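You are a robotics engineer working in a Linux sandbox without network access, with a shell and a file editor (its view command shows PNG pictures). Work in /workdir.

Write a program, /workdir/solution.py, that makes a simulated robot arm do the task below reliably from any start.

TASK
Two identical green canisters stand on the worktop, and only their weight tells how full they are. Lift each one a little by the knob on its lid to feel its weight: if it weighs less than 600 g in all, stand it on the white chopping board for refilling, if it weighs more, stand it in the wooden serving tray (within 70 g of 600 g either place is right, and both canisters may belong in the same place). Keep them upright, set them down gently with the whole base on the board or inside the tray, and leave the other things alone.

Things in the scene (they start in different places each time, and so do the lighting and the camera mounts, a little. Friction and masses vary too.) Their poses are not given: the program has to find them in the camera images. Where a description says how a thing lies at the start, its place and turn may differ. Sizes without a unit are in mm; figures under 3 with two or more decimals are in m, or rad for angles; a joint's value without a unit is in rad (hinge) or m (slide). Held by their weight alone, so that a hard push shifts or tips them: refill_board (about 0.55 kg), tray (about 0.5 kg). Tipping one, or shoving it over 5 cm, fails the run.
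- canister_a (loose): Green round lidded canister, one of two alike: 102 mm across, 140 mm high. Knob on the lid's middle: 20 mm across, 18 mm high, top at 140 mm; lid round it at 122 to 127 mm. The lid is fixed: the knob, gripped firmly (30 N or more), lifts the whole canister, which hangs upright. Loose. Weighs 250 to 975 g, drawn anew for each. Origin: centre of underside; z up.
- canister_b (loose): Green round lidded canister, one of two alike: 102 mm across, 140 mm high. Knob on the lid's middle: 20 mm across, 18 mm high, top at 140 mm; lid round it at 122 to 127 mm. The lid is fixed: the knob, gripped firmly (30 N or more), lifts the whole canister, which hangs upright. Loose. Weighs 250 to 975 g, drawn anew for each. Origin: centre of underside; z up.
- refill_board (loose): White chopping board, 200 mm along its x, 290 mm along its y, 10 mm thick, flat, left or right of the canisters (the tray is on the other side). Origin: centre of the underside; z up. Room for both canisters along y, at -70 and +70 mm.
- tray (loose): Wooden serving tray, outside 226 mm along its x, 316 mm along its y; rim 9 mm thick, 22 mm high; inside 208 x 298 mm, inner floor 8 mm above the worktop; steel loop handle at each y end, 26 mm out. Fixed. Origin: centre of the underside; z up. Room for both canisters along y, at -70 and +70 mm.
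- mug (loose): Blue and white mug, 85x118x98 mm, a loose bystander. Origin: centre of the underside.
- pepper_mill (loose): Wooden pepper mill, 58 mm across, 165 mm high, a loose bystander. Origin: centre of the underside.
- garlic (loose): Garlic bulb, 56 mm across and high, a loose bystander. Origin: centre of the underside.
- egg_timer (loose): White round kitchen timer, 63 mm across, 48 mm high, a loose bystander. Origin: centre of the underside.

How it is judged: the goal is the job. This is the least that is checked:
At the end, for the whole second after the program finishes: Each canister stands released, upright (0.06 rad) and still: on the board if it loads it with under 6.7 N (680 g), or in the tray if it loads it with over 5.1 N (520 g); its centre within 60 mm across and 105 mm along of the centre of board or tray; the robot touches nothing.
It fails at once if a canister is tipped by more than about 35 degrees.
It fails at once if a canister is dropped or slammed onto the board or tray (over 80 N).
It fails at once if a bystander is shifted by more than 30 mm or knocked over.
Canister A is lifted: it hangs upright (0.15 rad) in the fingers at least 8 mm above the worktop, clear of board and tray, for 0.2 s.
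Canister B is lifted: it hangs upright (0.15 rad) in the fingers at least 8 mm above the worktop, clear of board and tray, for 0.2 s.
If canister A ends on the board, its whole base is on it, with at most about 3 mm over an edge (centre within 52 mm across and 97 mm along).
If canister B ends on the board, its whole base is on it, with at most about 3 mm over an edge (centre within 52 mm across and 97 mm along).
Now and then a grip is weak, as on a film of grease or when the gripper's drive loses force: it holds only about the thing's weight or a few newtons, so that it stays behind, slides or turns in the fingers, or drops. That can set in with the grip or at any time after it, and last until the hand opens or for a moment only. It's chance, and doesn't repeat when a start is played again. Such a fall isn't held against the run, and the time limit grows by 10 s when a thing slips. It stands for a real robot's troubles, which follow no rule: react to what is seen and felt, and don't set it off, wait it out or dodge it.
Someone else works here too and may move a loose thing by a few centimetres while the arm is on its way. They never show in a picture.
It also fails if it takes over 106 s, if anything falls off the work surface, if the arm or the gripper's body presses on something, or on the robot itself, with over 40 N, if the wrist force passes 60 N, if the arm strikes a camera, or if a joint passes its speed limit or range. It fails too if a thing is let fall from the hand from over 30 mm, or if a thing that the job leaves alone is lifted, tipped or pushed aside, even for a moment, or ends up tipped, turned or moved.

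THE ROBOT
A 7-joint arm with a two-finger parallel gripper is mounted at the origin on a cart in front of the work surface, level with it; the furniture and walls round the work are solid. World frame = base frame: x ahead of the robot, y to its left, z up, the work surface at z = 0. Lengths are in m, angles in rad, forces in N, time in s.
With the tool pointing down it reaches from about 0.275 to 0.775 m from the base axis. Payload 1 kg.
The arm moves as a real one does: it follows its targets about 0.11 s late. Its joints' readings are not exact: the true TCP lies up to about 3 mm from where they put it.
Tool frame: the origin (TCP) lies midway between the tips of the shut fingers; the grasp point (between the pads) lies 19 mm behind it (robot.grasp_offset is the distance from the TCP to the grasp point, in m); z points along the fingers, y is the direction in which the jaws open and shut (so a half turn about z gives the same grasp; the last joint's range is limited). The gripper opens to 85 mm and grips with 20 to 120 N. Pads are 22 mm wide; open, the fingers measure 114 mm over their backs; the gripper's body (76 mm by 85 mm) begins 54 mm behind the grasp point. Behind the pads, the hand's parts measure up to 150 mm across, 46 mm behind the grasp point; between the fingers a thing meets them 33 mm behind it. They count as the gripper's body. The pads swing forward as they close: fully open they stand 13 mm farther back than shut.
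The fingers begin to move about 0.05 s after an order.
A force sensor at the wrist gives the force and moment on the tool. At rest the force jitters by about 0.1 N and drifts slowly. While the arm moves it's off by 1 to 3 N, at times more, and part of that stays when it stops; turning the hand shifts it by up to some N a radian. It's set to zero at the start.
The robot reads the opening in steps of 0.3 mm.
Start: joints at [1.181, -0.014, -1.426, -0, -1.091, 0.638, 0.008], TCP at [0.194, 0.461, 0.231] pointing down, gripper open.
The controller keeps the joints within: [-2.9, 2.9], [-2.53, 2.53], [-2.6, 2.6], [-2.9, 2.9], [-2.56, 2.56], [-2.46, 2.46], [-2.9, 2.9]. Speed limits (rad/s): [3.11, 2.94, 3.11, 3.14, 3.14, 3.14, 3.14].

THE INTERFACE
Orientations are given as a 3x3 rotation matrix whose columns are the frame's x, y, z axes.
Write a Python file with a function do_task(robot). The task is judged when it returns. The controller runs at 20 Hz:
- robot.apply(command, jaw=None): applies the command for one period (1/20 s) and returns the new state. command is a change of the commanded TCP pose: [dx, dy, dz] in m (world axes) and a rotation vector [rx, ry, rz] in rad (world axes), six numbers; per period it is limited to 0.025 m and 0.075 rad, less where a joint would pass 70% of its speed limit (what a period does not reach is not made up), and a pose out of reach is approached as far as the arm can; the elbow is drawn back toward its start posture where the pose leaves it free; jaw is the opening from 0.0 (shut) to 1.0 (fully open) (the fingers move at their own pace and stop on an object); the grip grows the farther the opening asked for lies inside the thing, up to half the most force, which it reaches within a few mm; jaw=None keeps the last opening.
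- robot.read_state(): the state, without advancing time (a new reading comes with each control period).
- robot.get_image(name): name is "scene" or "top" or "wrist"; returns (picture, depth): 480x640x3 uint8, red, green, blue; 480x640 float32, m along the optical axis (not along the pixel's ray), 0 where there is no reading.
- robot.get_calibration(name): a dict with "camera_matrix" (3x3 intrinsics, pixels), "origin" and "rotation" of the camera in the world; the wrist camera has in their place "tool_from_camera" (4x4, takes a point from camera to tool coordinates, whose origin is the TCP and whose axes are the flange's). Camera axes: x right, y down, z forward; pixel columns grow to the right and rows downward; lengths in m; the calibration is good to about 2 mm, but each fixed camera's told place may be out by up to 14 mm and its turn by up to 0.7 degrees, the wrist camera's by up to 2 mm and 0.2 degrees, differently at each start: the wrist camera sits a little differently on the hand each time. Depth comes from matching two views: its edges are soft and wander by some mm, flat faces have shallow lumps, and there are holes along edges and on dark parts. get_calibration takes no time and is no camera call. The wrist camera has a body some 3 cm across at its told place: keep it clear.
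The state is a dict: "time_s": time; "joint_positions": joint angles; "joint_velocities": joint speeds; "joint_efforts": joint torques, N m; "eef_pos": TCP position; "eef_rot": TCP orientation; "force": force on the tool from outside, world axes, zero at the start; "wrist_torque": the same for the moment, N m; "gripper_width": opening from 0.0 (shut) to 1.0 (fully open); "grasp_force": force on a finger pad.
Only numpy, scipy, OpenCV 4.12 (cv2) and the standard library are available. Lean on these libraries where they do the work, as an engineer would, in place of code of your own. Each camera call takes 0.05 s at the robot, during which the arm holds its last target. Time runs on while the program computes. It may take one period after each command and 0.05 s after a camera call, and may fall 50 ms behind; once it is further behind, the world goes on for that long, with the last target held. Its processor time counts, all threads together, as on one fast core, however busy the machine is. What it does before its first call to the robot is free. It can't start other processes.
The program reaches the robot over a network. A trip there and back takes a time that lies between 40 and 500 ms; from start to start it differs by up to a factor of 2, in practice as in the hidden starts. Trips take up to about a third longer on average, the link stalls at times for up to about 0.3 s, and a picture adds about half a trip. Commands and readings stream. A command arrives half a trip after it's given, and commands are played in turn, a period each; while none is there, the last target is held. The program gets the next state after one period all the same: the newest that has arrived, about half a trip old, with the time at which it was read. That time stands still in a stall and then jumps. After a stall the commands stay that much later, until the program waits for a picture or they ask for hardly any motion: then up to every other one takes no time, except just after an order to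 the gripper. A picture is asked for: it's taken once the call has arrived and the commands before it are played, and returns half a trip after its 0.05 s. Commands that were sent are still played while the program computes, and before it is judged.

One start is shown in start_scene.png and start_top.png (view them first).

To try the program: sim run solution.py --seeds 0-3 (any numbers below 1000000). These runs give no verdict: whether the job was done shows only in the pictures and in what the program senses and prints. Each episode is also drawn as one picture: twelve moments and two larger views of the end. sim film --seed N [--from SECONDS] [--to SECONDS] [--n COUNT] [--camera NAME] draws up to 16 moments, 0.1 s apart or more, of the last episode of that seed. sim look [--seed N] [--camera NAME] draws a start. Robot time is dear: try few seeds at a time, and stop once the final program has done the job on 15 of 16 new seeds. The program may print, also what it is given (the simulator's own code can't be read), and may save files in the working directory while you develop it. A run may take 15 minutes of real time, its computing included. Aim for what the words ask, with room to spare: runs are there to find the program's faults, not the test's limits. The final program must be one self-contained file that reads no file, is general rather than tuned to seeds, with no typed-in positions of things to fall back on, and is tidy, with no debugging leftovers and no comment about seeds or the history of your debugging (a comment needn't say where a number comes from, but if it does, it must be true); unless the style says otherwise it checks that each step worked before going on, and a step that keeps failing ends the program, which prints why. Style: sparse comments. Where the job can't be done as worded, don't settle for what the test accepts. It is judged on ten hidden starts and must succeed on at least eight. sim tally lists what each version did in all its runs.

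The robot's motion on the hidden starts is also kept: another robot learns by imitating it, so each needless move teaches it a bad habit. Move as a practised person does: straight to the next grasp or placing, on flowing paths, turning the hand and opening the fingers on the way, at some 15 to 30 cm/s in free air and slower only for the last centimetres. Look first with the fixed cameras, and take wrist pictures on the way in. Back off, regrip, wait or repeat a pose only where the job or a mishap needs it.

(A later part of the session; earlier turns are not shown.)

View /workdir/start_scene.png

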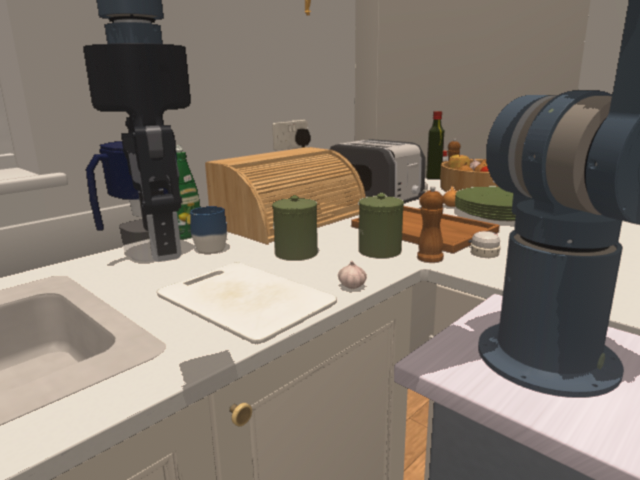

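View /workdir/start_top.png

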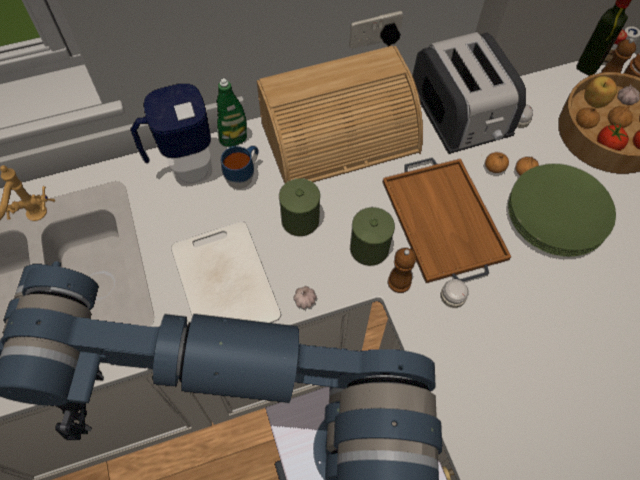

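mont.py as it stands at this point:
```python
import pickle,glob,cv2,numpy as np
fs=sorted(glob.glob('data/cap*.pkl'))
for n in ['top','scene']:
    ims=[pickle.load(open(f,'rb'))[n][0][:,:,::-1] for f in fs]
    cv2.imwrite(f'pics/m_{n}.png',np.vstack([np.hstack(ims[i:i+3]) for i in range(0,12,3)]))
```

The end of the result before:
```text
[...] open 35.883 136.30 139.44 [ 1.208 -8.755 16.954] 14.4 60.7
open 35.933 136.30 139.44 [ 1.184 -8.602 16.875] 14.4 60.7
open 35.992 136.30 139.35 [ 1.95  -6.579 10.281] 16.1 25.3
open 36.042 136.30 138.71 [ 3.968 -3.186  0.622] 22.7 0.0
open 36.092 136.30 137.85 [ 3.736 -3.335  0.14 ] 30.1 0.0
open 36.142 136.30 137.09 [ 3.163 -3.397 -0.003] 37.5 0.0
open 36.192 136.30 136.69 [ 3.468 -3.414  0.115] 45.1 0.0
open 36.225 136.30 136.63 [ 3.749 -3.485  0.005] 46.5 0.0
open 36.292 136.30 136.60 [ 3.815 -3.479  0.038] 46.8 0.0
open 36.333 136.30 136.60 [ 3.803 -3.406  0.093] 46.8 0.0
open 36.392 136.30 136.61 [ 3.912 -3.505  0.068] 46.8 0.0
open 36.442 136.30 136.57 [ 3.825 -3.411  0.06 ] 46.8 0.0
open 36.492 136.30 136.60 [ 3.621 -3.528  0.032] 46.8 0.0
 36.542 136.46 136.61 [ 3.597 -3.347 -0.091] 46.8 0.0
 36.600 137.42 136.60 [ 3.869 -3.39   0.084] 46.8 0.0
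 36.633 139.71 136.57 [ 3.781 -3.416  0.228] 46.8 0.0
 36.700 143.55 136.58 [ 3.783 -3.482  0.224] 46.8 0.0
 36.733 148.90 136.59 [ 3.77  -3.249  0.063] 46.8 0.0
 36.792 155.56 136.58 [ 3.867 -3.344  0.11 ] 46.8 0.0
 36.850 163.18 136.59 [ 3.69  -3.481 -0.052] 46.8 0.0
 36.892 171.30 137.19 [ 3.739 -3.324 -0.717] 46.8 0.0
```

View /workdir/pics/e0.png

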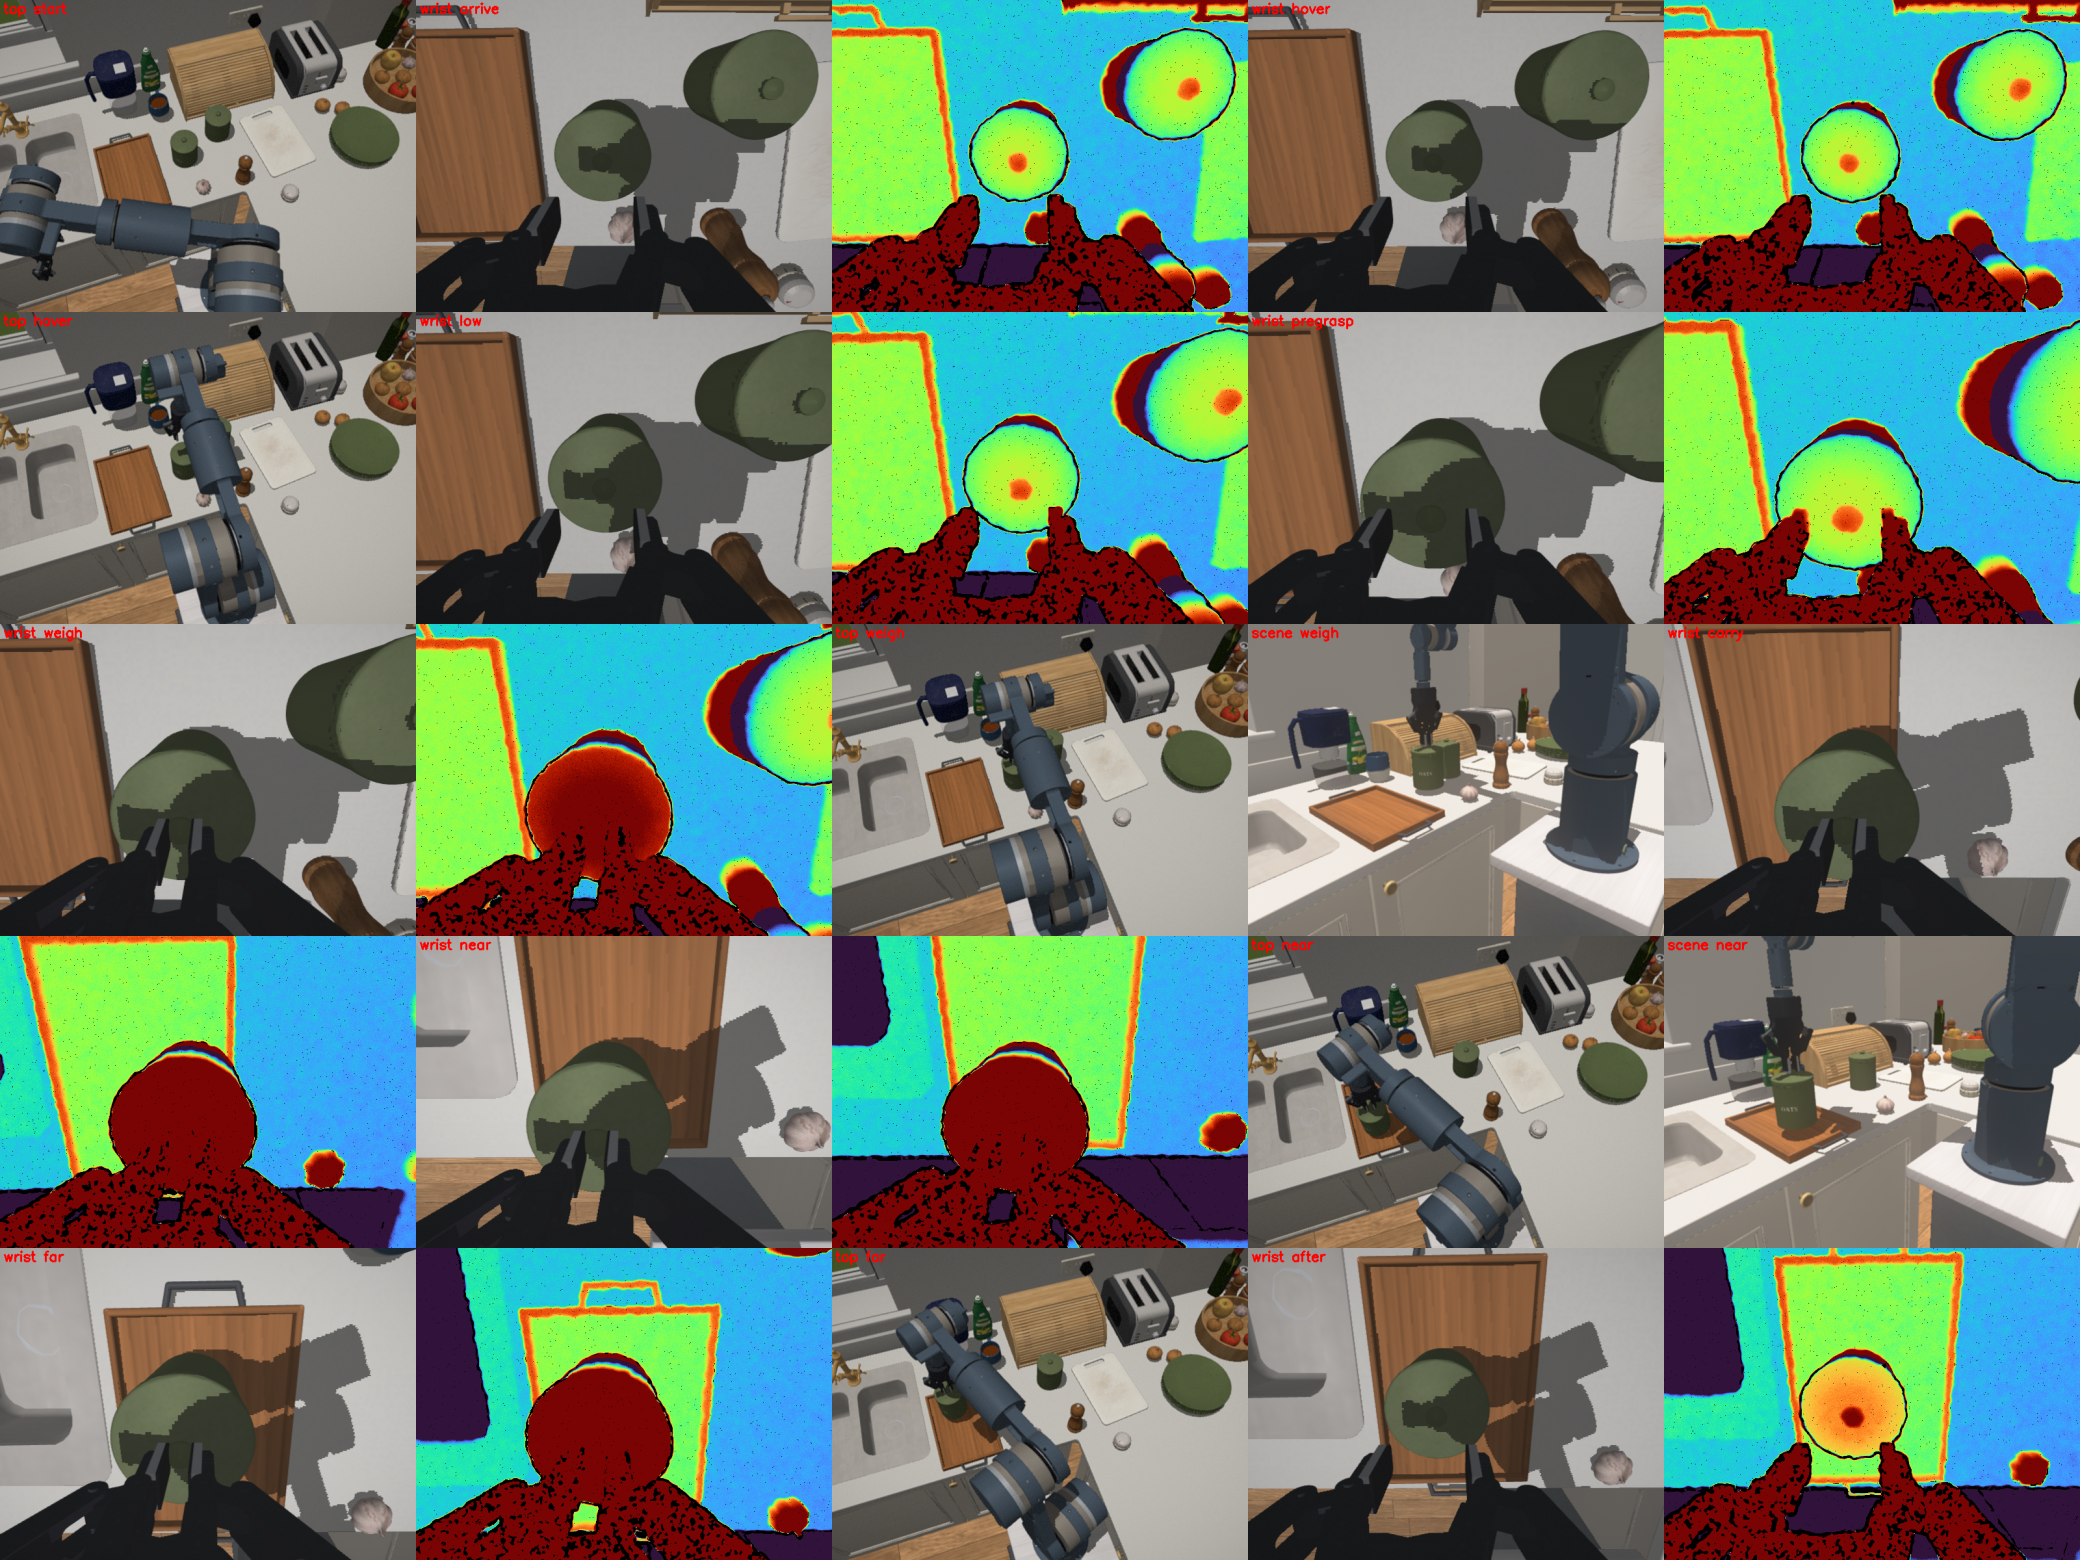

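```bash
cd /workdir; cat > an2.py <<'E'
import pickle,cv2,numpy as np,sys
np.set_printoptions(precision=1,suppress=True,linewidth=200)
V,U=np.mgrid[:480,:640]
def cloud(dep,K,R,o):
    return np.stack([(U-K[0,2])/K[0,0]*dep,(V-K[1,2])/K[1,1]*dep,dep],-1)@R.T+o
T=[]
for e in [0,1]:
    L,I=pickle.load(open(f'data/exp1_{e}.pkl','rb'))
    a=I[5]['s']['eef_pos'][:2]
    for x in I:
        if x['n']!='wrist': continue
        P=cloud(x['d'],x['K'],x['R'],x['o'])*1e3;ok=x['d']>0
        g=ok&(abs(P[...,2])<4.5)
        Q=P[g];A=np.c_[Q[:,:2]-x['s']['eef_pos'][:2]*1e3,np.ones(len(Q))];k=np.linalg.lstsq(A,Q[:,2],rcond=None)[0]
        print(x['tag'],'plane',k*[1000,1000,1],np.std(A@k-Q[:,2]))
        if x['tag'] in('arrive','hover','low','pregrasp'):
            r=np.linalg.norm(P[...,:2]-a*1e3,axis=-1)
            m=ok&(r<20)&(P[...,2]>134)&(P[...,2]<146);c=P[m].mean(0)
            r=np.linalg.norm(P[...,:2]-c[:2],axis=-1)
            m=ok&(r<58)&(P[...,2]>112)&(P[...,2]<146)
            print('  knob',c,'circle',cv2.minEnclosingCircle(P[m][:,:2].astype('f4')),'tcp',x['s']['eef_pos']*1e3)
            print('  ',np.array([np.median(P[...,2][ok&(r>=q)&(r<q+3)]) for q in range(0,54,3)]))
    T.append(np.hstack([cv2.resize(I[1]['im'][40:240,440:640,::-1],(600,600),interpolation=cv2.INTER_CUBIC),cv2.resize(I[5]['im'][220:420,190:390,::-1],(600,600),interpolation=cv2.INTER_CUBIC),cv2.resize(I[6]['im'][220:420,190:390,::-1],(600,600),interpolation=cv2.INTER_CUBIC)]))
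cv2.imwrite('pics/k.png',cv2.convertScaleAbs(np.vstack(T),alpha=2))
E
python3 an2.py; sim film --seed 3 --from 21.5 --to 24 --n 4 --camera scene
```

View /workdir/pics/k.png

```text
arrive plane [3.6 4.  0.4] 0.9946078358730915
  knob [525.   -7.6 137.3] circle ((522.17724609375, -8.479455947875977), 53.22050476074219) tcp [523.8 -11.1 220.6]
   [139.4 138.3 137.4 300.1 298.1 293.6 259.8 268.8 280.4 271.4 267.2 247.9 223.9 265.4 276.3 278.4 121.7 283.7]
hover plane [3.8 4.  0.4] 1.0057505513382423
  knob [524.7  -7.2 137.1] circle ((522.2301025390625, -8.006802558898926), 52.859764099121094) tcp [524.3 -11.6 220.6]
   [138.9 138.  136.4 300.  298.3 289.3 263.9 270.5 282.1 271.7 260.7 261.  251.5 266.3 275.9 276.8 121.1 280.6]
low plane [3.7 4.1 0.4] 0.9433403640085454
  knob [524.5  -7.7 137. ] circle ((522.4696044921875, -7.130670547485352), 52.68791961669922) tcp [522.6  -5.7 180.4]
   [139.1 138.1 254.4 259.1 255.4 127.3 128.1 253.3 223.2 226.9 209.5 125.4 124.3 123.7 123.4 236.  239.3 246.9]
pregrasp plane [3.4 4.3 0.4] 0.8573110728746383
  knob [524.9  -8.  137.1] circle ((520.221435546875, -5.890838146209717), 54.979129791259766) tcp [522.8  -5.6 131.8]
   [139.1 138.  137.8 209.9 129.8 127.2 127.2 177.4 170.9 172.2 148.9 125.  124.1 123.5 123.  123.  120.6 197.2]
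weigh plane [3.6 4.1 0.5] 0.892801658957944
carry plane [3.  7.9 0.5] 0.962014069990483
near plane [5.4 9.1 0.7] 1.0774766432091565
far plane [1.5 9.  0.9] 1.0406563323864135
after plane [4.1 8.6 0.8] 1.0878459934177274
arrive plane [3.3 2.7 0.6] 0.9517988838660524
  knob [519.8   7.1 137. ] circle ((518.56396484375, 9.742000579833984), 52.69050216674805) tcp [519.  -20.8 220.6]
   [220.  252.1 242.  251.1 273.9 287.4 293.5 292.6 284.5 277.2 125.8 125.1 124.5 123.7 123.1 122.7 114.4 280.5]
hover plane [3.4 2.7 0.6] 0.9607037474050772
  knob [519.8   8.1 137.3] circle ((517.2310180664062, 8.819941520690918), 52.8095817565918) tcp [519.4 -21.3 220.6]
   [139.5 256.7 245.9 250.5 272.8 279.8 293.4 294.7 284.2 274.2 125.7 125.1 124.5 123.8 123.1 122.5 111.  291.5]
low plane [3.2 3.1 0.6] 0.8980855960802846
  knob [519.7   8.5 137.1] circle ((516.779052734375, 10.820058822631836), 53.77471923828125) tcp [517.4   9.2 180.6]
   [139.1 138.  136.6 260.9 257.3 127.6 127.5 256.3 222.3 232.6 215.2 125.7 124.6 123.8 123.5 236.2 241.  246.9]
pregrasp plane [2.9 3.3 0.6] 0.8248414210429367
  knob [520.1   8.  137.2] circle ((513.93310546875, 8.651001930236816), 55.3334846496582) tcp [517.6   9.1 131.9]
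   [139.1 138.  136.5 211.3 203.3 127.3 127.2 194.2 171.9 176.  156.2 125.3 124.3 123.7 123.3 123.  187.7 197.2]
weigh plane [2.7 3.2 0.6] 0.8537989089695248
carry plane [3.6 6.3 0.9] 0.9580228907465597
near plane [4.9 7.6 1. ] 1.0459363328546172
far plane [2.1 8.  1.2] 1.0302909791589179
after plane [3.2 7.1 1. ] 1.0990031307823689
picture: /workdir/pics/part_0_3.png
```

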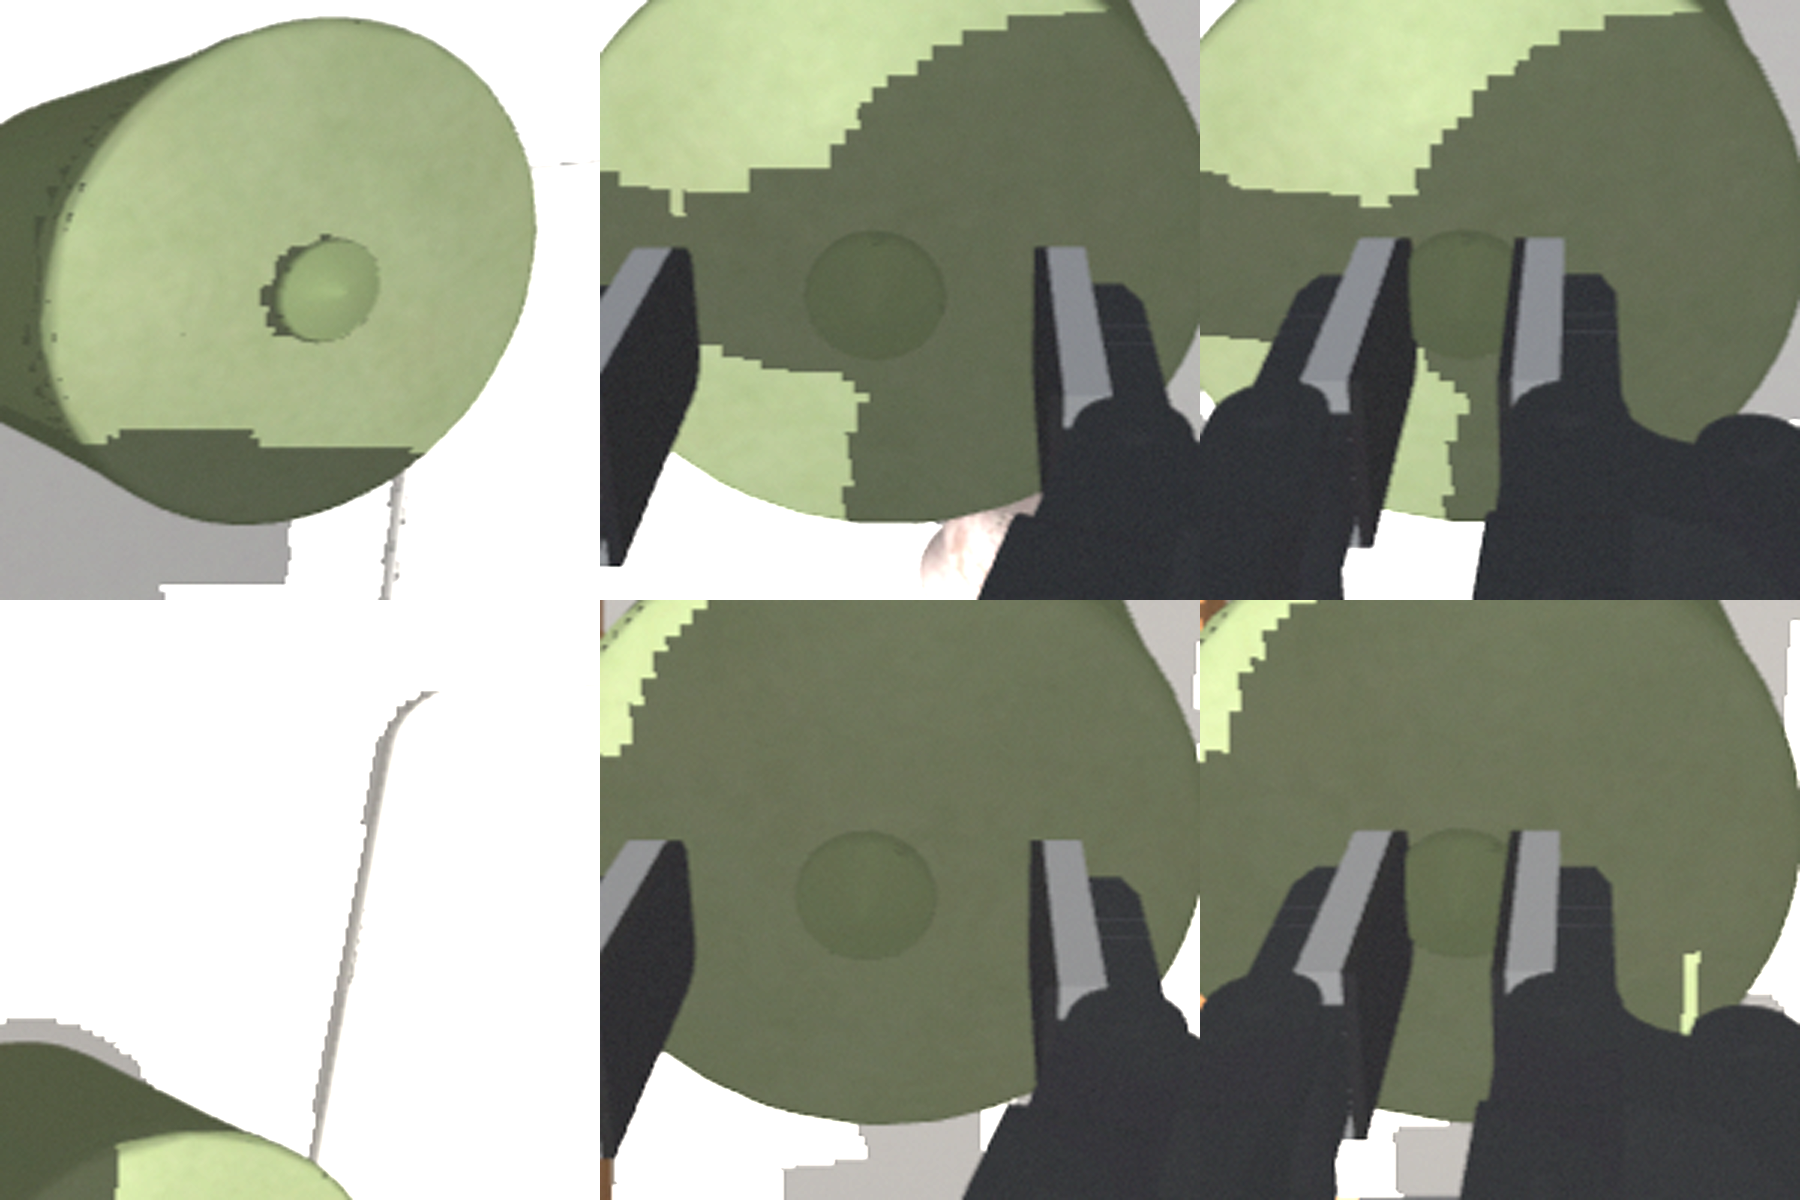

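```bash
cd /workdir; cat > solution.py <<'E'
"""Weigh two canisters by their knobs; light ones go on the board, heavy ones in the tray."""
from dataclasses import dataclass

import cv2
import numpy as np
from scipy import ndimage
from scipy.spatial.transform import Rotation

DT = 0.05
GRAVITY = 9.81
REFILL_BELOW = 0.600
UP = np.array([0.0, 0.0, 1.0])

CAN_RADIUS = 0.051
CAN_HEIGHT = 0.140
LID_APEX = 0.1295       # the lid as a shallow cone
LID_SLOPE = 0.13
GRIP_HEIGHT = 0.129     # fingertips above the canister's base
SLOT = 0.066

STROKE = 0.085
JAW_OPEN = 0.55
FIRM_GRIP = 30.0
HOVER = 0.21
CARRY = 0.035           # base above the worktop; clears the tray's rim
LOW = 0.032
SIDE_GAP = 0.020
TOP_GAP = 0.025
SPEED = 0.28
CARRY_SPEED = 0.22
TRIES = 5

CELL = 0.004
GRID_ORIGIN = np.array([0.15, -0.60])
GRID_SHAPE = (175, 300)
GRID = GRID_ORIGIN + CELL * np.moveaxis(np.indices(GRID_SHAPE), 0, -1)


class Failure(Exception):
    """The job can't go on."""


class Mishap(Exception):
    """This try went wrong; the canister has to be found and taken again."""


def norm(v):
    return np.linalg.norm(v, axis=-1)


def turn2d(angle):
    c, s = np.cos(angle), np.sin(angle)
    return np.array([[c, -s], [s, c]])


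def disc(centre, radius):
    return norm(GRID - centre) < radius


def lookup(grid, xy):
    index = np.moveaxis((xy - GRID_ORIGIN) / CELL, -1, 0)
    return ndimage.map_coordinates(grid, index, order=1, mode="nearest")


def fit_plane(xy, z, tolerances, start=0.0):
    """Trimmed least squares for z = k0 x + k1 y + k2; returns k and the inlier count."""
    rows = np.column_stack([xy, np.ones(len(z))])
    k, keep = np.array([0.0, 0.0, start]), []
    for tolerance in tolerances:
        keep = np.flatnonzero(np.abs(rows @ k - z) < tolerance)
        if len(keep) < 30:
            break
        k = np.linalg.lstsq(rows[keep], z[keep], rcond=None)[0]
    return k, len(keep)


@dataclass
class Lid:
    base: np.ndarray
    axis: np.ndarray

    @property
    def grip(self):
        return self.base + GRIP_HEIGHT * self.axis

    @property
    def tilt(self):
        return np.arccos(self.axis[2])


class View:
    """One picture as world points, with colour classes and heights above the worktop."""

    def __init__(self, picture, depth, matrix, rotation, origin, hand=None):
        self.fixed = hand is None
        step = 1 if self.fixed else 2
        kernel = np.ones((3, 3), np.uint8)
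        jump = cv2.morphologyEx(cv2.medianBlur(depth, 3), cv2.MORPH_GRADIENT, kernel)
        v, u = np.nonzero(((depth > 0) & (jump < 0.025 * depth))[::step, ::step])
        v, u = v * step, u * step
        d = depth[v, u]
        rays = np.column_stack([(u - matrix[0, 2]) / matrix[0, 0] * d,
                                (v - matrix[1, 2]) / matrix[1, 1] * d, d])
        points = rays @ rotation.T + origin
        cell = np.rint((points[:, :2] - GRID_ORIGIN) / CELL).astype(int)
        keep = ((cell >= 0) & (cell < GRID_SHAPE)).all(1) & (points[:, 2] < 0.35)
        points, cell = points[keep], cell[keep]
        r, g, b = cv2.blur(picture, (3, 3))[v[keep], u[keep]].T.astype(np.float32)

        self.points = points
        self.cell = cell[:, 0] * GRID_SHAPE[1] + cell[:, 1]
        self.green = (g > 0.92 * r) & (g > 1.13 * b + 2)
        self.wood = (r > 1.25 * g) & (r > 1.5 * b)
        self.scenery = np.ones(len(points), bool)
        if not self.fixed:
            self.scenery = (norm(points[:, :2] - hand[:2]) > 0.09) | (points[:, 2] < hand[2] - 0.02)

        pale = points[~self.green & ~self.wood][::7]
        if self.fixed:
            start = np.median(pale[np.abs(pale[:, 2]) < 0.04, 2])
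            k, _ = fit_plane(pale[:, :2], pale[:, 2], [0.015, 0.01, 0.007] + [0.005] * 4, start)
        else:
            k, _ = fit_plane(pale[:, :2], pale[:, 2], [0.005, 0.003, 0.002, 0.002])
        self.height = points[:, 2] - points[:, :2] @ k[:2] - k[2]

    def mean_map(self, values, mask):
        size = GRID_SHAPE[0] * GRID_SHAPE[1]
        total = np.bincount(self.cell[mask], values[mask], size)
        count = np.bincount(self.cell[mask], minlength=size)
        return (total / np.maximum(count, 1)).reshape(GRID_SHAPE).astype(np.float32)

    def height_map(self):
        """Highest point in each cell, NaN where nothing was seen."""
        top = np.full(GRID_SHAPE[0] * GRID_SHAPE[1], -np.inf)
        np.maximum.at(top, self.cell[self.scenery], self.height[self.scenery])
        return np.where(np.isinf(top), np.nan, top).reshape(GRID_SHAPE).astype(np.float32)

    def lid_centres(self):
        """Centres of the green discs at lid height, the most complete first."""
        lid = self.green & (self.height > 0.10) & (self.height < 0.19)
        seen = self.mean_map(np.ones(len(lid)), lid)
        size = 2 * int(CAN_RADIUS / CELL) + 1
        kernel = cv2.getStructuringElement(cv2.MORPH_ELLIPSE, (size, size)).astype(np.float32)
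        cover = cv2.GaussianBlur(cv2.filter2D(seen, -1, kernel / kernel.sum()), (0, 0), 1.0)
        centres = []
        while cover.max() > 0.5:
            centres.append(GRID[np.unravel_index(cover.argmax(), GRID_SHAPE)].copy())
            cover[disc(centres[-1], 1.8 * CAN_RADIUS)] = 0
        return centres

    def lid_around(self, centre):
        """Pose of the canister whose lid has the given centre, or None."""
        offset = self.points[:, :2] - centre
        radius = norm(offset)
        ring = self.green & (radius > 0.016) & (radius < 0.042) & (self.height > 0.09)
        if ring.sum() < 200:
            return None
        z = self.points[ring, 2] + LID_SLOPE * radius[ring]
        k, count = fit_plane(offset[ring], z, [0.02, 0.006, 0.003, 0.002], np.median(z))
        if count < 0.6 * len(z):
            return None
        axis = np.array([-k[0], -k[1], 1.0])
        axis /= norm(axis)
        return Lid(np.append(centre, k[2]) - LID_APEX * axis, axis)

    def lid_by_knob(self, centre):
        """Pose of the canister near centre, centred on its knob, or None."""
        lid = self.lid_around(centre)
        for _ in range(2):
            if lid is None:
                return None
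            relative = self.points[self.green] - lid.base
            along = relative @ lid.axis
            across = relative - np.outer(along, lid.axis)
            knob = (norm(across) < 0.025) & (np.abs(along - CAN_HEIGHT) < 0.005)
            if knob.sum() < 15:
                return None
            lid = self.lid_around((lid.base + across[knob].mean(0) + LID_APEX * lid.axis)[:2])
        return lid


@dataclass
class Place:
    """The board or the tray; its own coordinates are (along, across)."""
    name: str
    size: tuple
    room: tuple
    floor: float
    centre: np.ndarray = None
    angle: float = 0.0

    def to_world(self, local):
        return self.centre + turn2d(self.angle) @ local

    def to_local(self, xy):
        return (xy - self.centre) @ turn2d(self.angle)

    def margin(self, xy):
        """Least distance from a canister's base at xy to the edge of the flat area."""
        return np.min(np.array(self.room) / 2 - np.abs(self.to_local(xy))) - CAN_RADIUS

    def evidence(self, view):
        """Per cell: +1 looks like this place, -1 doesn't, 0 hidden."""
        if self.name == "tray":
            vote = np.where(view.wood & (view.height > -0.01), 1.0, -1.0)
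        else:
            vote = np.clip((view.height - self.floor / 2) / (self.floor / 3), -1, 1)
            vote[view.wood | view.green | (view.height > 2.2 * self.floor)] = -1
        return view.mean_map(vote, view.height < (0.2 if view.fixed else LOW))

    def best_fit(self, evidence, centre, angles, span, pull):
        """Best (score, centre, angle) of the outline near centre; pull favours staying put."""
        box = np.rint(np.array(self.size) / CELL / 2).astype(int) * 2 + 1
        reach = int(span / CELL)
        half = box // 2 + reach
        shifts = np.moveaxis(np.mgrid[-reach:reach + 1, -reach:reach + 1], 0, -1) * CELL
        drag = pull * norm(shifts)
        best = (-np.inf, None, None)
        for angle in angles:
            turn = turn2d(angle)
            corner = (centre - GRID_ORIGIN) / CELL - turn @ half
            warp = np.column_stack([turn[::-1, ::-1], corner[::-1]])
            patch = cv2.warpAffine(evidence, warp, (2 * half[1] + 1, 2 * half[0] + 1),
                                   flags=cv2.INTER_LINEAR | cv2.WARP_INVERSE_MAP)
            score = cv2.blur(patch, (box[1], box[0]))[box[0] // 2:-(box[0] // 2), box[1] // 2:-(box[1] // 2)]
            score = score - drag - pull * 0.1 * abs(angle - self.angle)
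            i = np.unravel_index(score.argmax(), score.shape)
            if score[i] > best[0]:
                best = (score[i], centre + turn @ shifts[i], angle)
        return best

    def find(self, view, near):
        evidence = self.evidence(view)
        _, centre, angle = self.best_fit(evidence, near, np.radians(np.arange(-90, 90, 10)), 0.42, 0)
        score, self.centre, self.angle = self.best_fit(
            evidence, centre, angle + np.radians(np.arange(-10, 11, 1.0)), 0.03, 0)
        return score > 0.25

    def track(self, view):
        """Refine the pose from a wrist view; returns the share of the place seen in it."""
        angles = self.angle + np.radians(np.arange(-16, 17, 1.0))
        score, centre, angle = self.best_fit(self.evidence(view), self.centre, angles, 0.06, 0.08)
        if score > 0.08:
            self.centre, self.angle = centre, angle
        return score

    def level(self, view, xy):
        """Height of the surface around xy as this view sees it, or None."""
        flat = view.points[np.abs(view.height - self.floor) < 0.004]
        inside = (np.abs(self.to_local(flat[:, :2])) < np.array(self.room) / 2 - 0.008).all(1)
        z = flat[inside & (norm(flat[:, :2] - xy) < 0.12), 2]
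        return np.median(z) if len(z) > 100 else None


@dataclass(eq=False)
class Canister:
    xy: np.ndarray
    mass: float = None
    place: Place = None
    spot: np.ndarray = None


class World:
    """What is known of the canisters, the two places and everything in the way."""

    def __init__(self, view):
        centres = view.lid_centres()
        if len(centres) < 2:
            raise Failure("the top camera doesn't show two canisters")
        self.cans = [Canister(c) for c in centres[:2]]
        self.middle = (centres[0] + centres[1]) / 2
        self.board = Place("board", (0.290, 0.200), (0.290, 0.200), 0.010)
        self.tray = Place("tray", (0.316, 0.226), (0.298, 0.208), 0.008)
        for place in (self.board, self.tray):
            if not place.find(view, self.middle):
                raise Failure(f"the top camera doesn't show the {place.name}")
        self.first_map = view.height_map()
        self.heights = self.without_cans(self.first_map, [c.xy for c in self.cans])

    @staticmethod
    def without_cans(heights, centres):
        heights = heights.copy()
        for centre in centres:
            heights[disc(centre, CAN_RADIUS + 0.016) & (heights > 0.024)] = np.nan
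        return heights

    def align(self, heights):
        """Shift what the top camera gave so that it agrees with a wrist view."""
        def relief(h):
            return np.interp(h, [-0.1, -0.03, 0.0, 0.02, 0.06], [-1.0, 0.0, 0.0, 0.5, 1.0])

        rows, cols = np.nonzero(~np.isnan(heights[8:-8, 8:-8]))
        rows, cols = rows + 8, cols + 8
        wrist, top = relief(heights[rows, cols]), relief(self.first_map)
        shifts = [(i, j) for i in range(-7, 8) for j in range(-7, 8)]
        misfit = [np.nanmean(np.abs(top[rows - i, cols - j] - wrist)) for i, j in shifts]
        shift = np.array(shifts[np.argmin(misfit)])
        self.heights = ndimage.shift(self.heights, shift, order=0, cval=np.nan)
        for can in self.cans:
            can.xy = can.xy + shift * CELL
        for place in (self.board, self.tray):
            place.centre = place.centre + shift * CELL
        self.first_map = None

    def update(self, view, held=None):
        """Take in a wrist view; returns the canisters whose lids it shows."""
        heights = view.height_map()
        if self.first_map is not None:
            self.align(heights)
        for place in (self.board, self.tray):
            place.track(view)
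        for can in self.cans:
            if can.place is not None:
                can.xy = can.place.to_world(can.spot)
        lids = {}
        for centre in view.lid_centres():
            can = min(self.cans, key=lambda c: norm(c.xy - centre))
            if can is held or can in lids or norm(can.xy - centre) > 0.15:
                continue
            lid = view.lid_by_knob(centre)
            if lid is not None:
                lids[can] = lid
                can.xy = lid.grip[:2]
                if can.place is not None:
                    can.spot = can.place.to_local(can.xy)
        heights = self.without_cans(heights, [c.xy for c in self.cans])
        self.heights = np.where(heights < LOW, heights, np.fmax(heights, self.heights))
        return lids

    def other(self, can):
        return self.cans[1 - self.cans.index(can)]

    def destination(self, can):
        return self.board if can.mass < REFILL_BELOW else self.tray

    def spots(self, can, place):
        """Where can may stand in place, leaving room for the other canister."""
        other = self.other(can)
        if other.place is place:
            along = other.spot[0] - np.copysign(2 * SLOT, other.spot[0])
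            return [np.array([np.clip(along, -0.076, 0.076), 0.0])]
        if other.place is None:
            return [np.array([SLOT, 0.0]), np.array([-SLOT, 0.0])]
        return [np.zeros(2)]

    def stands_well(self, can, lid):
        if can.mass is None or lid.tilt > 0.045:
            return False
        place = self.destination(can)
        leaves_room = self.other(can).place is not None or abs(place.to_local(can.xy)[0]) > 0.05
        return leaves_room and place.margin(can.xy) > 0.006


class Router:
    """Finds short, low carrying paths: round things where there is room, else over them."""

    def __init__(self, world):
        self.world = world
        heights = cv2.medianBlur(np.nan_to_num(world.heights), 3)
        self.tops = np.arange(LOW, 0.26, 0.018)
        self.room = [self.distance_to(heights > top) for top in self.tops]
        self.brink = self.distance_to(heights < -0.04)

    @staticmethod
    def distance_to(mask):
        return cv2.distanceTransform((~mask).astype(np.uint8), cv2.DIST_L2, cv2.DIST_MASK_PRECISE) * CELL

    def route(self, start, goal, other_xy):
        """Returns the cost, the path and the least height of the base along it."""
        t = np.linspace(0, 1, 50)[:, None]
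        chord = goal - start
        side = np.array([-chord[1], chord[0]]) / max(norm(chord), 0.2)
        bends = np.arange(-0.24, 0.241, 0.03)
        a, b = (g.reshape(-1, 1, 1) for g in np.meshgrid(bends, bends))
        paths = start + t * chord + 3 * t * (1 - t) * ((1 - t) * a + t * b) * side

        need = np.full(paths.shape[:2], CARRY)
        from_start, from_goal = norm(paths - start), norm(paths - goal)
        gap_to_other = norm(paths - other_xy) - 2 * CAN_RADIUS
        hurdles = [(lookup(room, paths) - CAN_RADIUS, top + 0.018) for room, top in zip(self.room, self.tops)]
        for gap, top in hurdles + [(gap_to_other, CAN_HEIGHT)]:
            # A neighbour that is already close at either end only has to be left behind.
            wanted = np.minimum(gap[0, 0] - 0.002 + 0.25 * from_start, gap[0, -1] - 0.002 + 0.25 * from_goal)
            blocked = gap < np.minimum(wanted, SIDE_GAP)
            need[blocked] = np.maximum(need[blocked], top + TOP_GAP)

        steps = norm(np.diff(paths, axis=1))
        rise = need - CARRY
        bending = norm(np.diff(paths, 2, axis=1)).sum(1) * len(t)
        cost = steps.sum(1) + 2 * rise.max(1) + 6 * (steps * rise[:, 1:]).sum(1) + 0.04 * bending
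        cost += (norm(paths).max(1) > 0.72) + (lookup(self.brink, paths).min(1) < CAN_RADIUS)
        best = cost.argmin()
        return cost[best], paths[best], need[best]

    def plan(self, can, place):
        """Returns the cost, the spot in place, the path and the heights along it."""
        other = self.world.other(can)
        options = []
        for spot in self.world.spots(can, place):
            goal = place.to_world(spot)
            cost, path, need = self.route(can.xy, goal, other.xy)
            if other.place is None:
                cost += 0.5 * self.route(other.xy, place.to_world(-spot), goal)[0]
            options.append((cost, spot, path, need))
        return min(options, key=lambda option: option[0])

    def first(self):
        """The canister that is less hemmed in by the other, wherever it has to go."""
        def cost(can):
            other = self.world.other(can)
            return sum(min(self.route(can.xy, place.to_world(spot), other.xy)[0]
                           for spot in self.world.spots(can, place))
                       for place in (self.world.board, self.world.tray))
        return min(self.world.cans, key=cost)


def bell(steps):
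    window = np.hanning(steps + 2)[1:-1]
    return window / window.sum()


def progress(distance, speed, ramp=0.5):
    """Share of the way covered after each period, with smooth start and stop."""
    cruise = np.ones(max(int(np.ceil(distance / speed / DT)), 3))
    return np.cumsum(np.convolve(cruise, bell(int(ramp / DT)))) / len(cruise)


def stretch(values, before, total):
    return np.concatenate([np.zeros(before), values, np.ones(total - before - len(values))])


def blend(start, goal, speed, level_delay=0.0, height_delay=0.0, ramp=0.5):
    """Path on which the level and the vertical move overlap, each after its delay."""
    level = progress(norm(goal[:2] - start[:2]), speed, ramp)
    height = progress(abs(goal[2] - start[2]), 0.6 * speed, ramp)
    a, b = round(level_delay / DT), round(height_delay / DT)
    total = max(a + len(level), b + len(height))
    level, height = stretch(level, a, total), stretch(height, b, total)
    return start + np.column_stack([level, level, height]) * (goal - start)


def carry_path(path, need, start_height):
    """Timed base positions along path, on a smooth arch that stays above need."""
    along = np.append(0, np.cumsum(norm(np.diff(path, axis=0))))
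    s = progress(along[-1], CARRY_SPEED, 0.6) * along[-1]
    lead = max(3, int((need.max() - CARRY) / CARRY_SPEED / DT * 0.75) + 2)
    s = np.pad(s, 2 * lead + 1, mode="edge")
    z = np.pad(np.interp(s, along, need)[2 * lead + 1:-2 * lead - 1], 2 * lead + 1, constant_values=CARRY)
    z = ndimage.convolve1d(ndimage.maximum_filter1d(z, 2 * lead + 1), bell(2 * lead + 1), mode="nearest")
    points = np.column_stack([np.interp(s, along, path[:, 0]), np.interp(s, along, path[:, 1]), z])
    moving = np.flatnonzero(norm(np.diff(points, axis=0)) > 1e-5)
    points = points[moving[0]:moving[-1] + 2] if len(moving) else points
    points[:, 2] += (start_height - CARRY) * (1 - np.minimum(np.arange(len(points)) / 6, 1))
    return points


class Arm:
    def __init__(self, robot):
        self.robot = robot
        self.state = robot.read_state()
        self.pos = self.state["eef_pos"].copy()
        self.rot = Rotation.from_matrix(self.state["eef_rot"])
        self.velocity = np.zeros(3)

    @property
    def opening(self):
        return self.state["gripper_width"] * STROKE

    def step(self, pos=None, rot=None, jaw=None):
        move = np.zeros(3) if pos is None else pos - self.pos
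        turn = np.zeros(3) if rot is None else (rot * self.rot.inv()).as_rotvec()
        move *= min(1.0, 0.02 / max(norm(move), 1e-9))
        turn *= min(1.0, 0.06 / max(norm(turn), 1e-9))
        self.state = self.robot.apply(np.concatenate([move, turn]), jaw)
        self.pos = self.pos + move
        self.rot = Rotation.from_rotvec(turn) * self.rot
        self.velocity = move / DT

    def follow(self, points, rot=None, jaw=None, stop=None):
        """Stream the points, turning to rot on the way; False if stop() cut it short."""
        start = self.rot
        turn = np.zeros(3) if rot is None else (rot * start.inv()).as_rotvec()
        for point, share in zip(points, np.cumsum(bell(len(points)))):
            self.step(point, Rotation.from_rotvec(turn * share) * start, jaw)
            if stop is not None and stop():
                return False
        return True

    def brake(self):
        for share in (0.7, 0.55, 0.4):
            self.step(self.pos + share * self.velocity * DT)

    def wait(self, done, timeout, jaw=None):
        for _ in range(round(timeout / DT)):
            self.step(jaw=jaw)
            if done():
                return True
        return False

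    def vertical_force(self, count):
        """Mean of the next count fresh readings, standing still."""
        readings = {}

        def enough():
            readings[self.state["time_s"]] = self.state["force"][2]
            return len(readings) >= count

        if not self.wait(enough, 3.0):
            raise Failure("no fresh readings from the robot")
        return np.mean(list(readings.values()))

    def look(self, name):
        picture, depth = self.robot.get_image(name)
        self.state = self.robot.read_state()
        calibration = self.robot.get_calibration(name)
        matrix = calibration["camera_matrix"]
        if name != "wrist":
            return View(picture, depth, matrix, calibration["rotation"], calibration["origin"])
        mount, rot, pos = calibration["tool_from_camera"], self.state["eef_rot"], self.state["eef_pos"]
        return View(picture, depth, matrix, rot @ mount[:3, :3], pos + rot @ mount[:3, 3], hand=pos)


class Job:
    def __init__(self, robot):
        self.arm = Arm(robot)
        self.world = World(self.arm.look("top"))
        self.upright = Rotation.from_euler("xz", [np.pi, np.arctan2(self.world.middle[1], self.world.middle[0])])
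        self.grip_opening = 0.0
        self.empty_force = 0.0
        self.hang = GRIP_HEIGHT

    def say(self, text):
        print(f"{self.arm.state['time_s']:5.1f} s  {text}")

    def run(self):
        first = Router(self.world).first()
        for can in (first, self.world.other(first)):
            self.sort(can)
        for can in self.world.cans:
            if can.place is None:
                self.sort(can)
        self.confirm(self.world.other(first))

    def sort(self, can):
        for _ in range(TRIES):
            try:
                lid = self.approach(can)
                if self.world.stands_well(can, lid):
                    self.record(can)
                    return
                self.grasp(can, lid)
                self.weigh(can)
                self.set_down(can, self.carry(can))
                return
            except Mishap as mishap:
                self.say(f"trying again: {mishap}")
                self.let_go()
        self.rise()
        raise Failure(f"a canister was not in place after {TRIES} tries")

    def record(self, can):
        can.place = self.world.destination(can)
        can.spot = can.place.to_local(can.xy)
        self.say(f"stands in the {can.place.name}'s area, {can.place.margin(can.xy) * 1000:.0f} mm from the edge")

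    def confirm(self, can):
        self.rise()
        lid = self.world.update(self.arm.look("wrist")).get(can)
        if lid is None or not self.world.stands_well(can, lid):
            can.place = None
            self.sort(can)
            self.rise()
        self.say("both canisters are in place")

    def rise(self):
        arm = self.arm
        if arm.pos[2] < HOVER - 0.005:
            arm.follow(blend(arm.pos, np.append(arm.pos[:2], HOVER), SPEED, ramp=0.4), self.upright)

    def approach(self, can):
        """Go above the canister and find its knob with the wrist camera."""
        arm = self.arm
        for height in (HOVER, HOVER + 0.08):
            delay = 0.25 if arm.pos[2] < HOVER - 0.02 else 0.0
            arm.follow(blend(arm.pos, np.append(can.xy, height), SPEED, level_delay=delay), self.upright, JAW_OPEN)
            lid = self.world.update(arm.look("wrist")).get(can)
            if lid is not None:
                return lid
        raise Failure("no upright canister where one should be")

    def grasp(self, can, lid):
        arm = self.arm
        leaning = lid.tilt > 0.06
        rot = Rotation.align_vectors([lid.axis], [UP])[0] * self.upright if leaning else self.upright
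        free = arm.state["force"].copy()

        def bumped():
            return norm(arm.state["force"] - free) > 10

        # Most of the sideways correction is made before the fingertips reach the knob.
        delay = min(norm(lid.grip[:2] - arm.pos[:2]) * 5, 0.5) + 0.4 * leaning
        path = blend(arm.pos, lid.grip, SPEED, height_delay=delay)
        high = max(int((path[:, 2] > lid.grip[2] + 0.015).sum()), 1)
        if not (arm.follow(path[:high], rot, stop=bumped) and arm.follow(path[high:], rot, stop=bumped)):
            raise Mishap("the fingers met something on the way down")

        lid = arm.look("wrist").lid_by_knob(arm.pos[:2])
        if lid is None or norm(lid.grip[:2] - arm.pos[:2]) > 0.012:
            raise Mishap("the knob is not between the fingers")
        can.xy = lid.grip[:2]
        if norm(lid.grip - arm.pos) > 0.004:
            arm.follow(blend(arm.pos, lid.grip, 0.05, ramp=0.2))
            arm.vertical_force(4)

        readings = {}

        def gripped():
            if arm.opening > 0.026:
                readings[arm.state["time_s"]] = arm.state["force"][2]
            return arm.state["grasp_force"] > FIRM_GRIP + 15 and arm.opening < 0.022

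        arm.step()
        gripped()
        closed = arm.wait(gripped, 1.5, jaw=0.0)
        if not closed or self.emptied():
            raise Mishap("no firm grip on the knob")
        self.empty_force = np.median(list(readings.values()))

    def emptied(self):
        return self.arm.opening < 0.007

    def weakened(self):
        return self.arm.state["grasp_force"] < FIRM_GRIP

    def held_lid(self, view):
        """Pose of the canister in the hand; also notes how far below the fingertips its base hangs."""
        tip = self.arm.state["eef_pos"]
        lid = None if self.emptied() else view.lid_around(tip[:2])
        if lid is None or tip[2] - lid.base[2] > CAN_HEIGHT + 0.004:
            raise Mishap("the canister slid out of the fingers")
        self.hang = tip[2] - lid.base[2]
        return lid

    def weigh(self, can):
        arm = self.arm
        rest = arm.pos.copy()
        lift = max(CARRY + GRIP_HEIGHT - rest[2], 0.02)
        if not arm.follow(blend(rest, rest + lift * UP, 0.15, ramp=0.4), self.upright, stop=self.emptied):
            raise Mishap("the canister stayed behind")
        view = arm.look("wrist")
        self.held_lid(view)
        self.world.update(view, held=can)
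        arm.step()
        mass = (self.empty_force - arm.vertical_force(6)) / GRAVITY
        if self.emptied():
            raise Mishap("the canister slid out while being weighed")
        if self.weakened() or self.hang > GRIP_HEIGHT + 0.005 or not 0.18 < mass < 1.1:
            self.lower(arm.pos[:2], rest[2] - GRIP_HEIGHT, max(mass, 0.25))
            raise Mishap("the grip is not sound")
        can.mass = mass
        self.say(f"weighs {mass * 1000:.0f} g: to the {self.world.destination(can).name}")

    def carry(self, can):
        arm = self.arm
        can.xy = arm.pos[:2].copy()
        _, spot, path, need = Router(self.world).plan(can, self.world.destination(can))
        points = carry_path(path, need, arm.pos[2] - self.hang) + self.hang * UP

        def lost():
            if not self.emptied():
                can.xy = arm.state["eef_pos"][:2].copy()
            return self.emptied()

        if not arm.follow(points, stop=lost):
            arm.brake()
            raise Mishap("the canister slid out on the way")
        return spot

    def set_down(self, can, spot):
        arm, world = self.arm, self.world
        place = world.destination(can)
        for _ in range(3):
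            view = arm.look("wrist")
            can.xy = arm.pos[:2].copy()
            self.held_lid(view)
            world.update(view, held=can)
            spot = min(world.spots(can, place), key=lambda s: norm(s - spot))
            goal, level = place.to_world(spot), place.level(view, can.xy)
            if norm(goal - can.xy) < 0.02 and level is not None:
                break
            arm.follow(blend(arm.pos, np.append(goal, arm.pos[2]), 0.12, ramp=0.4), stop=self.emptied)
        else:
            raise Failure(f"can't get a clear view of the {place.name}")
        if norm(goal - can.xy) < 0.006:
            goal = can.xy
        can.xy = goal
        if not self.lower(goal, level, can.mass):
            raise Mishap("the canister did not come to rest at the expected height")
        self.let_go()
        self.record(can)

    def lower(self, xy, level, mass):
        """Lower until the surface carries the weight; True if that happens at the given level."""
        arm = self.arm
        weight = mass * GRAVITY
        hanging = self.empty_force - weight
        touch = level + self.hang

        def borne(extra):
            return self.emptied() or arm.state["force"][2] > hanging + extra

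        path = blend(arm.pos, np.append(xy, touch + 0.0007), 0.12, height_delay=0.1 * (norm(xy - arm.pos[:2]) > 0),
                     ramp=0.4)
        if arm.follow(path, stop=lambda: borne(weight + 4)):
            creep = arm.pos - np.outer(np.arange(1, 51) * 0.00022, UP)
            if arm.follow(creep, stop=lambda: borne(max(0.7 * weight, 2.0))):
                return False
        return not self.emptied() and abs(arm.state["eef_pos"][2] - touch) < 0.005

    def let_go(self):
        if not self.arm.wait(lambda: self.arm.opening > 0.030, 2.0, jaw=JAW_OPEN):
            raise Failure("the gripper doesn't open")


def do_task(robot):
    try:
        Job(robot).run()
    except Failure as failure:
        print(f"stopped: {failure}")
E
cat > off1.py <<'E'
import pickle,glob,time,cv2,numpy as np
from solution import *
np.set_printoptions(precision=3,suppress=True,linewidth=200)
T=[]
def px(c,p):
    q=(np.array(p)-c['origin'])@c['rotation'];K=c['camera_matrix'];return (int(q[0]/q[2]*K[0,0]+K[0,2]),int(q[1]/q[2]*K[0,0]+K[1,2]))
for f in sorted(glob.glob('data/cap*.pkl')):
    d=pickle.load(open(f,'rb'));c=d['top_cal'];t=time.time()
    v=View(*d['top'],c['camera_matrix'],c['rotation'],c['origin']);t1=time.time()
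    w=World(v);t2=time.time();r=Router(w);fi=r.first();t3=time.time()
    print(f,len(v.lid_centres()),[x.xy for x in w.cans],fi.xy,[(p.centre,round(p.angle,2),round(float(p.best_fit(p.evidence(v),p.centre,[p.angle],.004,0)[0]),2)) for p in(w.board,w.tray)],np.array([t1-t,t2-t1,t3-t2]))
    im=d['top'][0][:,:,::-1].copy()
    z0=np.median((v.points[:,2]-v.height))
    for p,z in((w.board,.01),(w.tray,.02)):
        cv2.polylines(im,[np.array([px(c,[*p.to_world(np.array(p.size)*s/2),z+z0]) for s in([1,1],[1,-1],[-1,-1],[-1,1])])],True,(0,0,255))
        _,sp,path,need=r.plan(fi,p)
        for q,n in zip(path,need): cv2.circle(im,px(c,[*q,z0]),1,(255,0,0) if n<.04 else (0,255,255) if n<.12 else (0,0,255),-1)
    for x in w.cans: cv2.circle(im,px(c,[*x.xy,.13+z0]),3,(255,0,255))
    T.append(cv2.resize(im[100:360,100:520],None,fx=1.5,fy=1.5))
cv2.imwrite('pics/o.png',np.vstack([np.hstack(T[i:i+3]) for i in range(0,12,3)]))
E
python3 off1.py
```

View /workdir/pics/o.png

```text
Traceback (most recent call last):
  File "/workdir/off1.py", line 10, in <module>
    w=World(v);t2=time.time();r=Router(w);fi=r.first();t3=time.time()
  File "/workdir/solution.py", line 276, in __init__
    raise Failure(f"the top camera doesn't show the {place.name}")
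solution.Failure: the top camera doesn't show the board
```

```text
The path /workdir/pics/o.png does not exist. Please provide a valid path.
```

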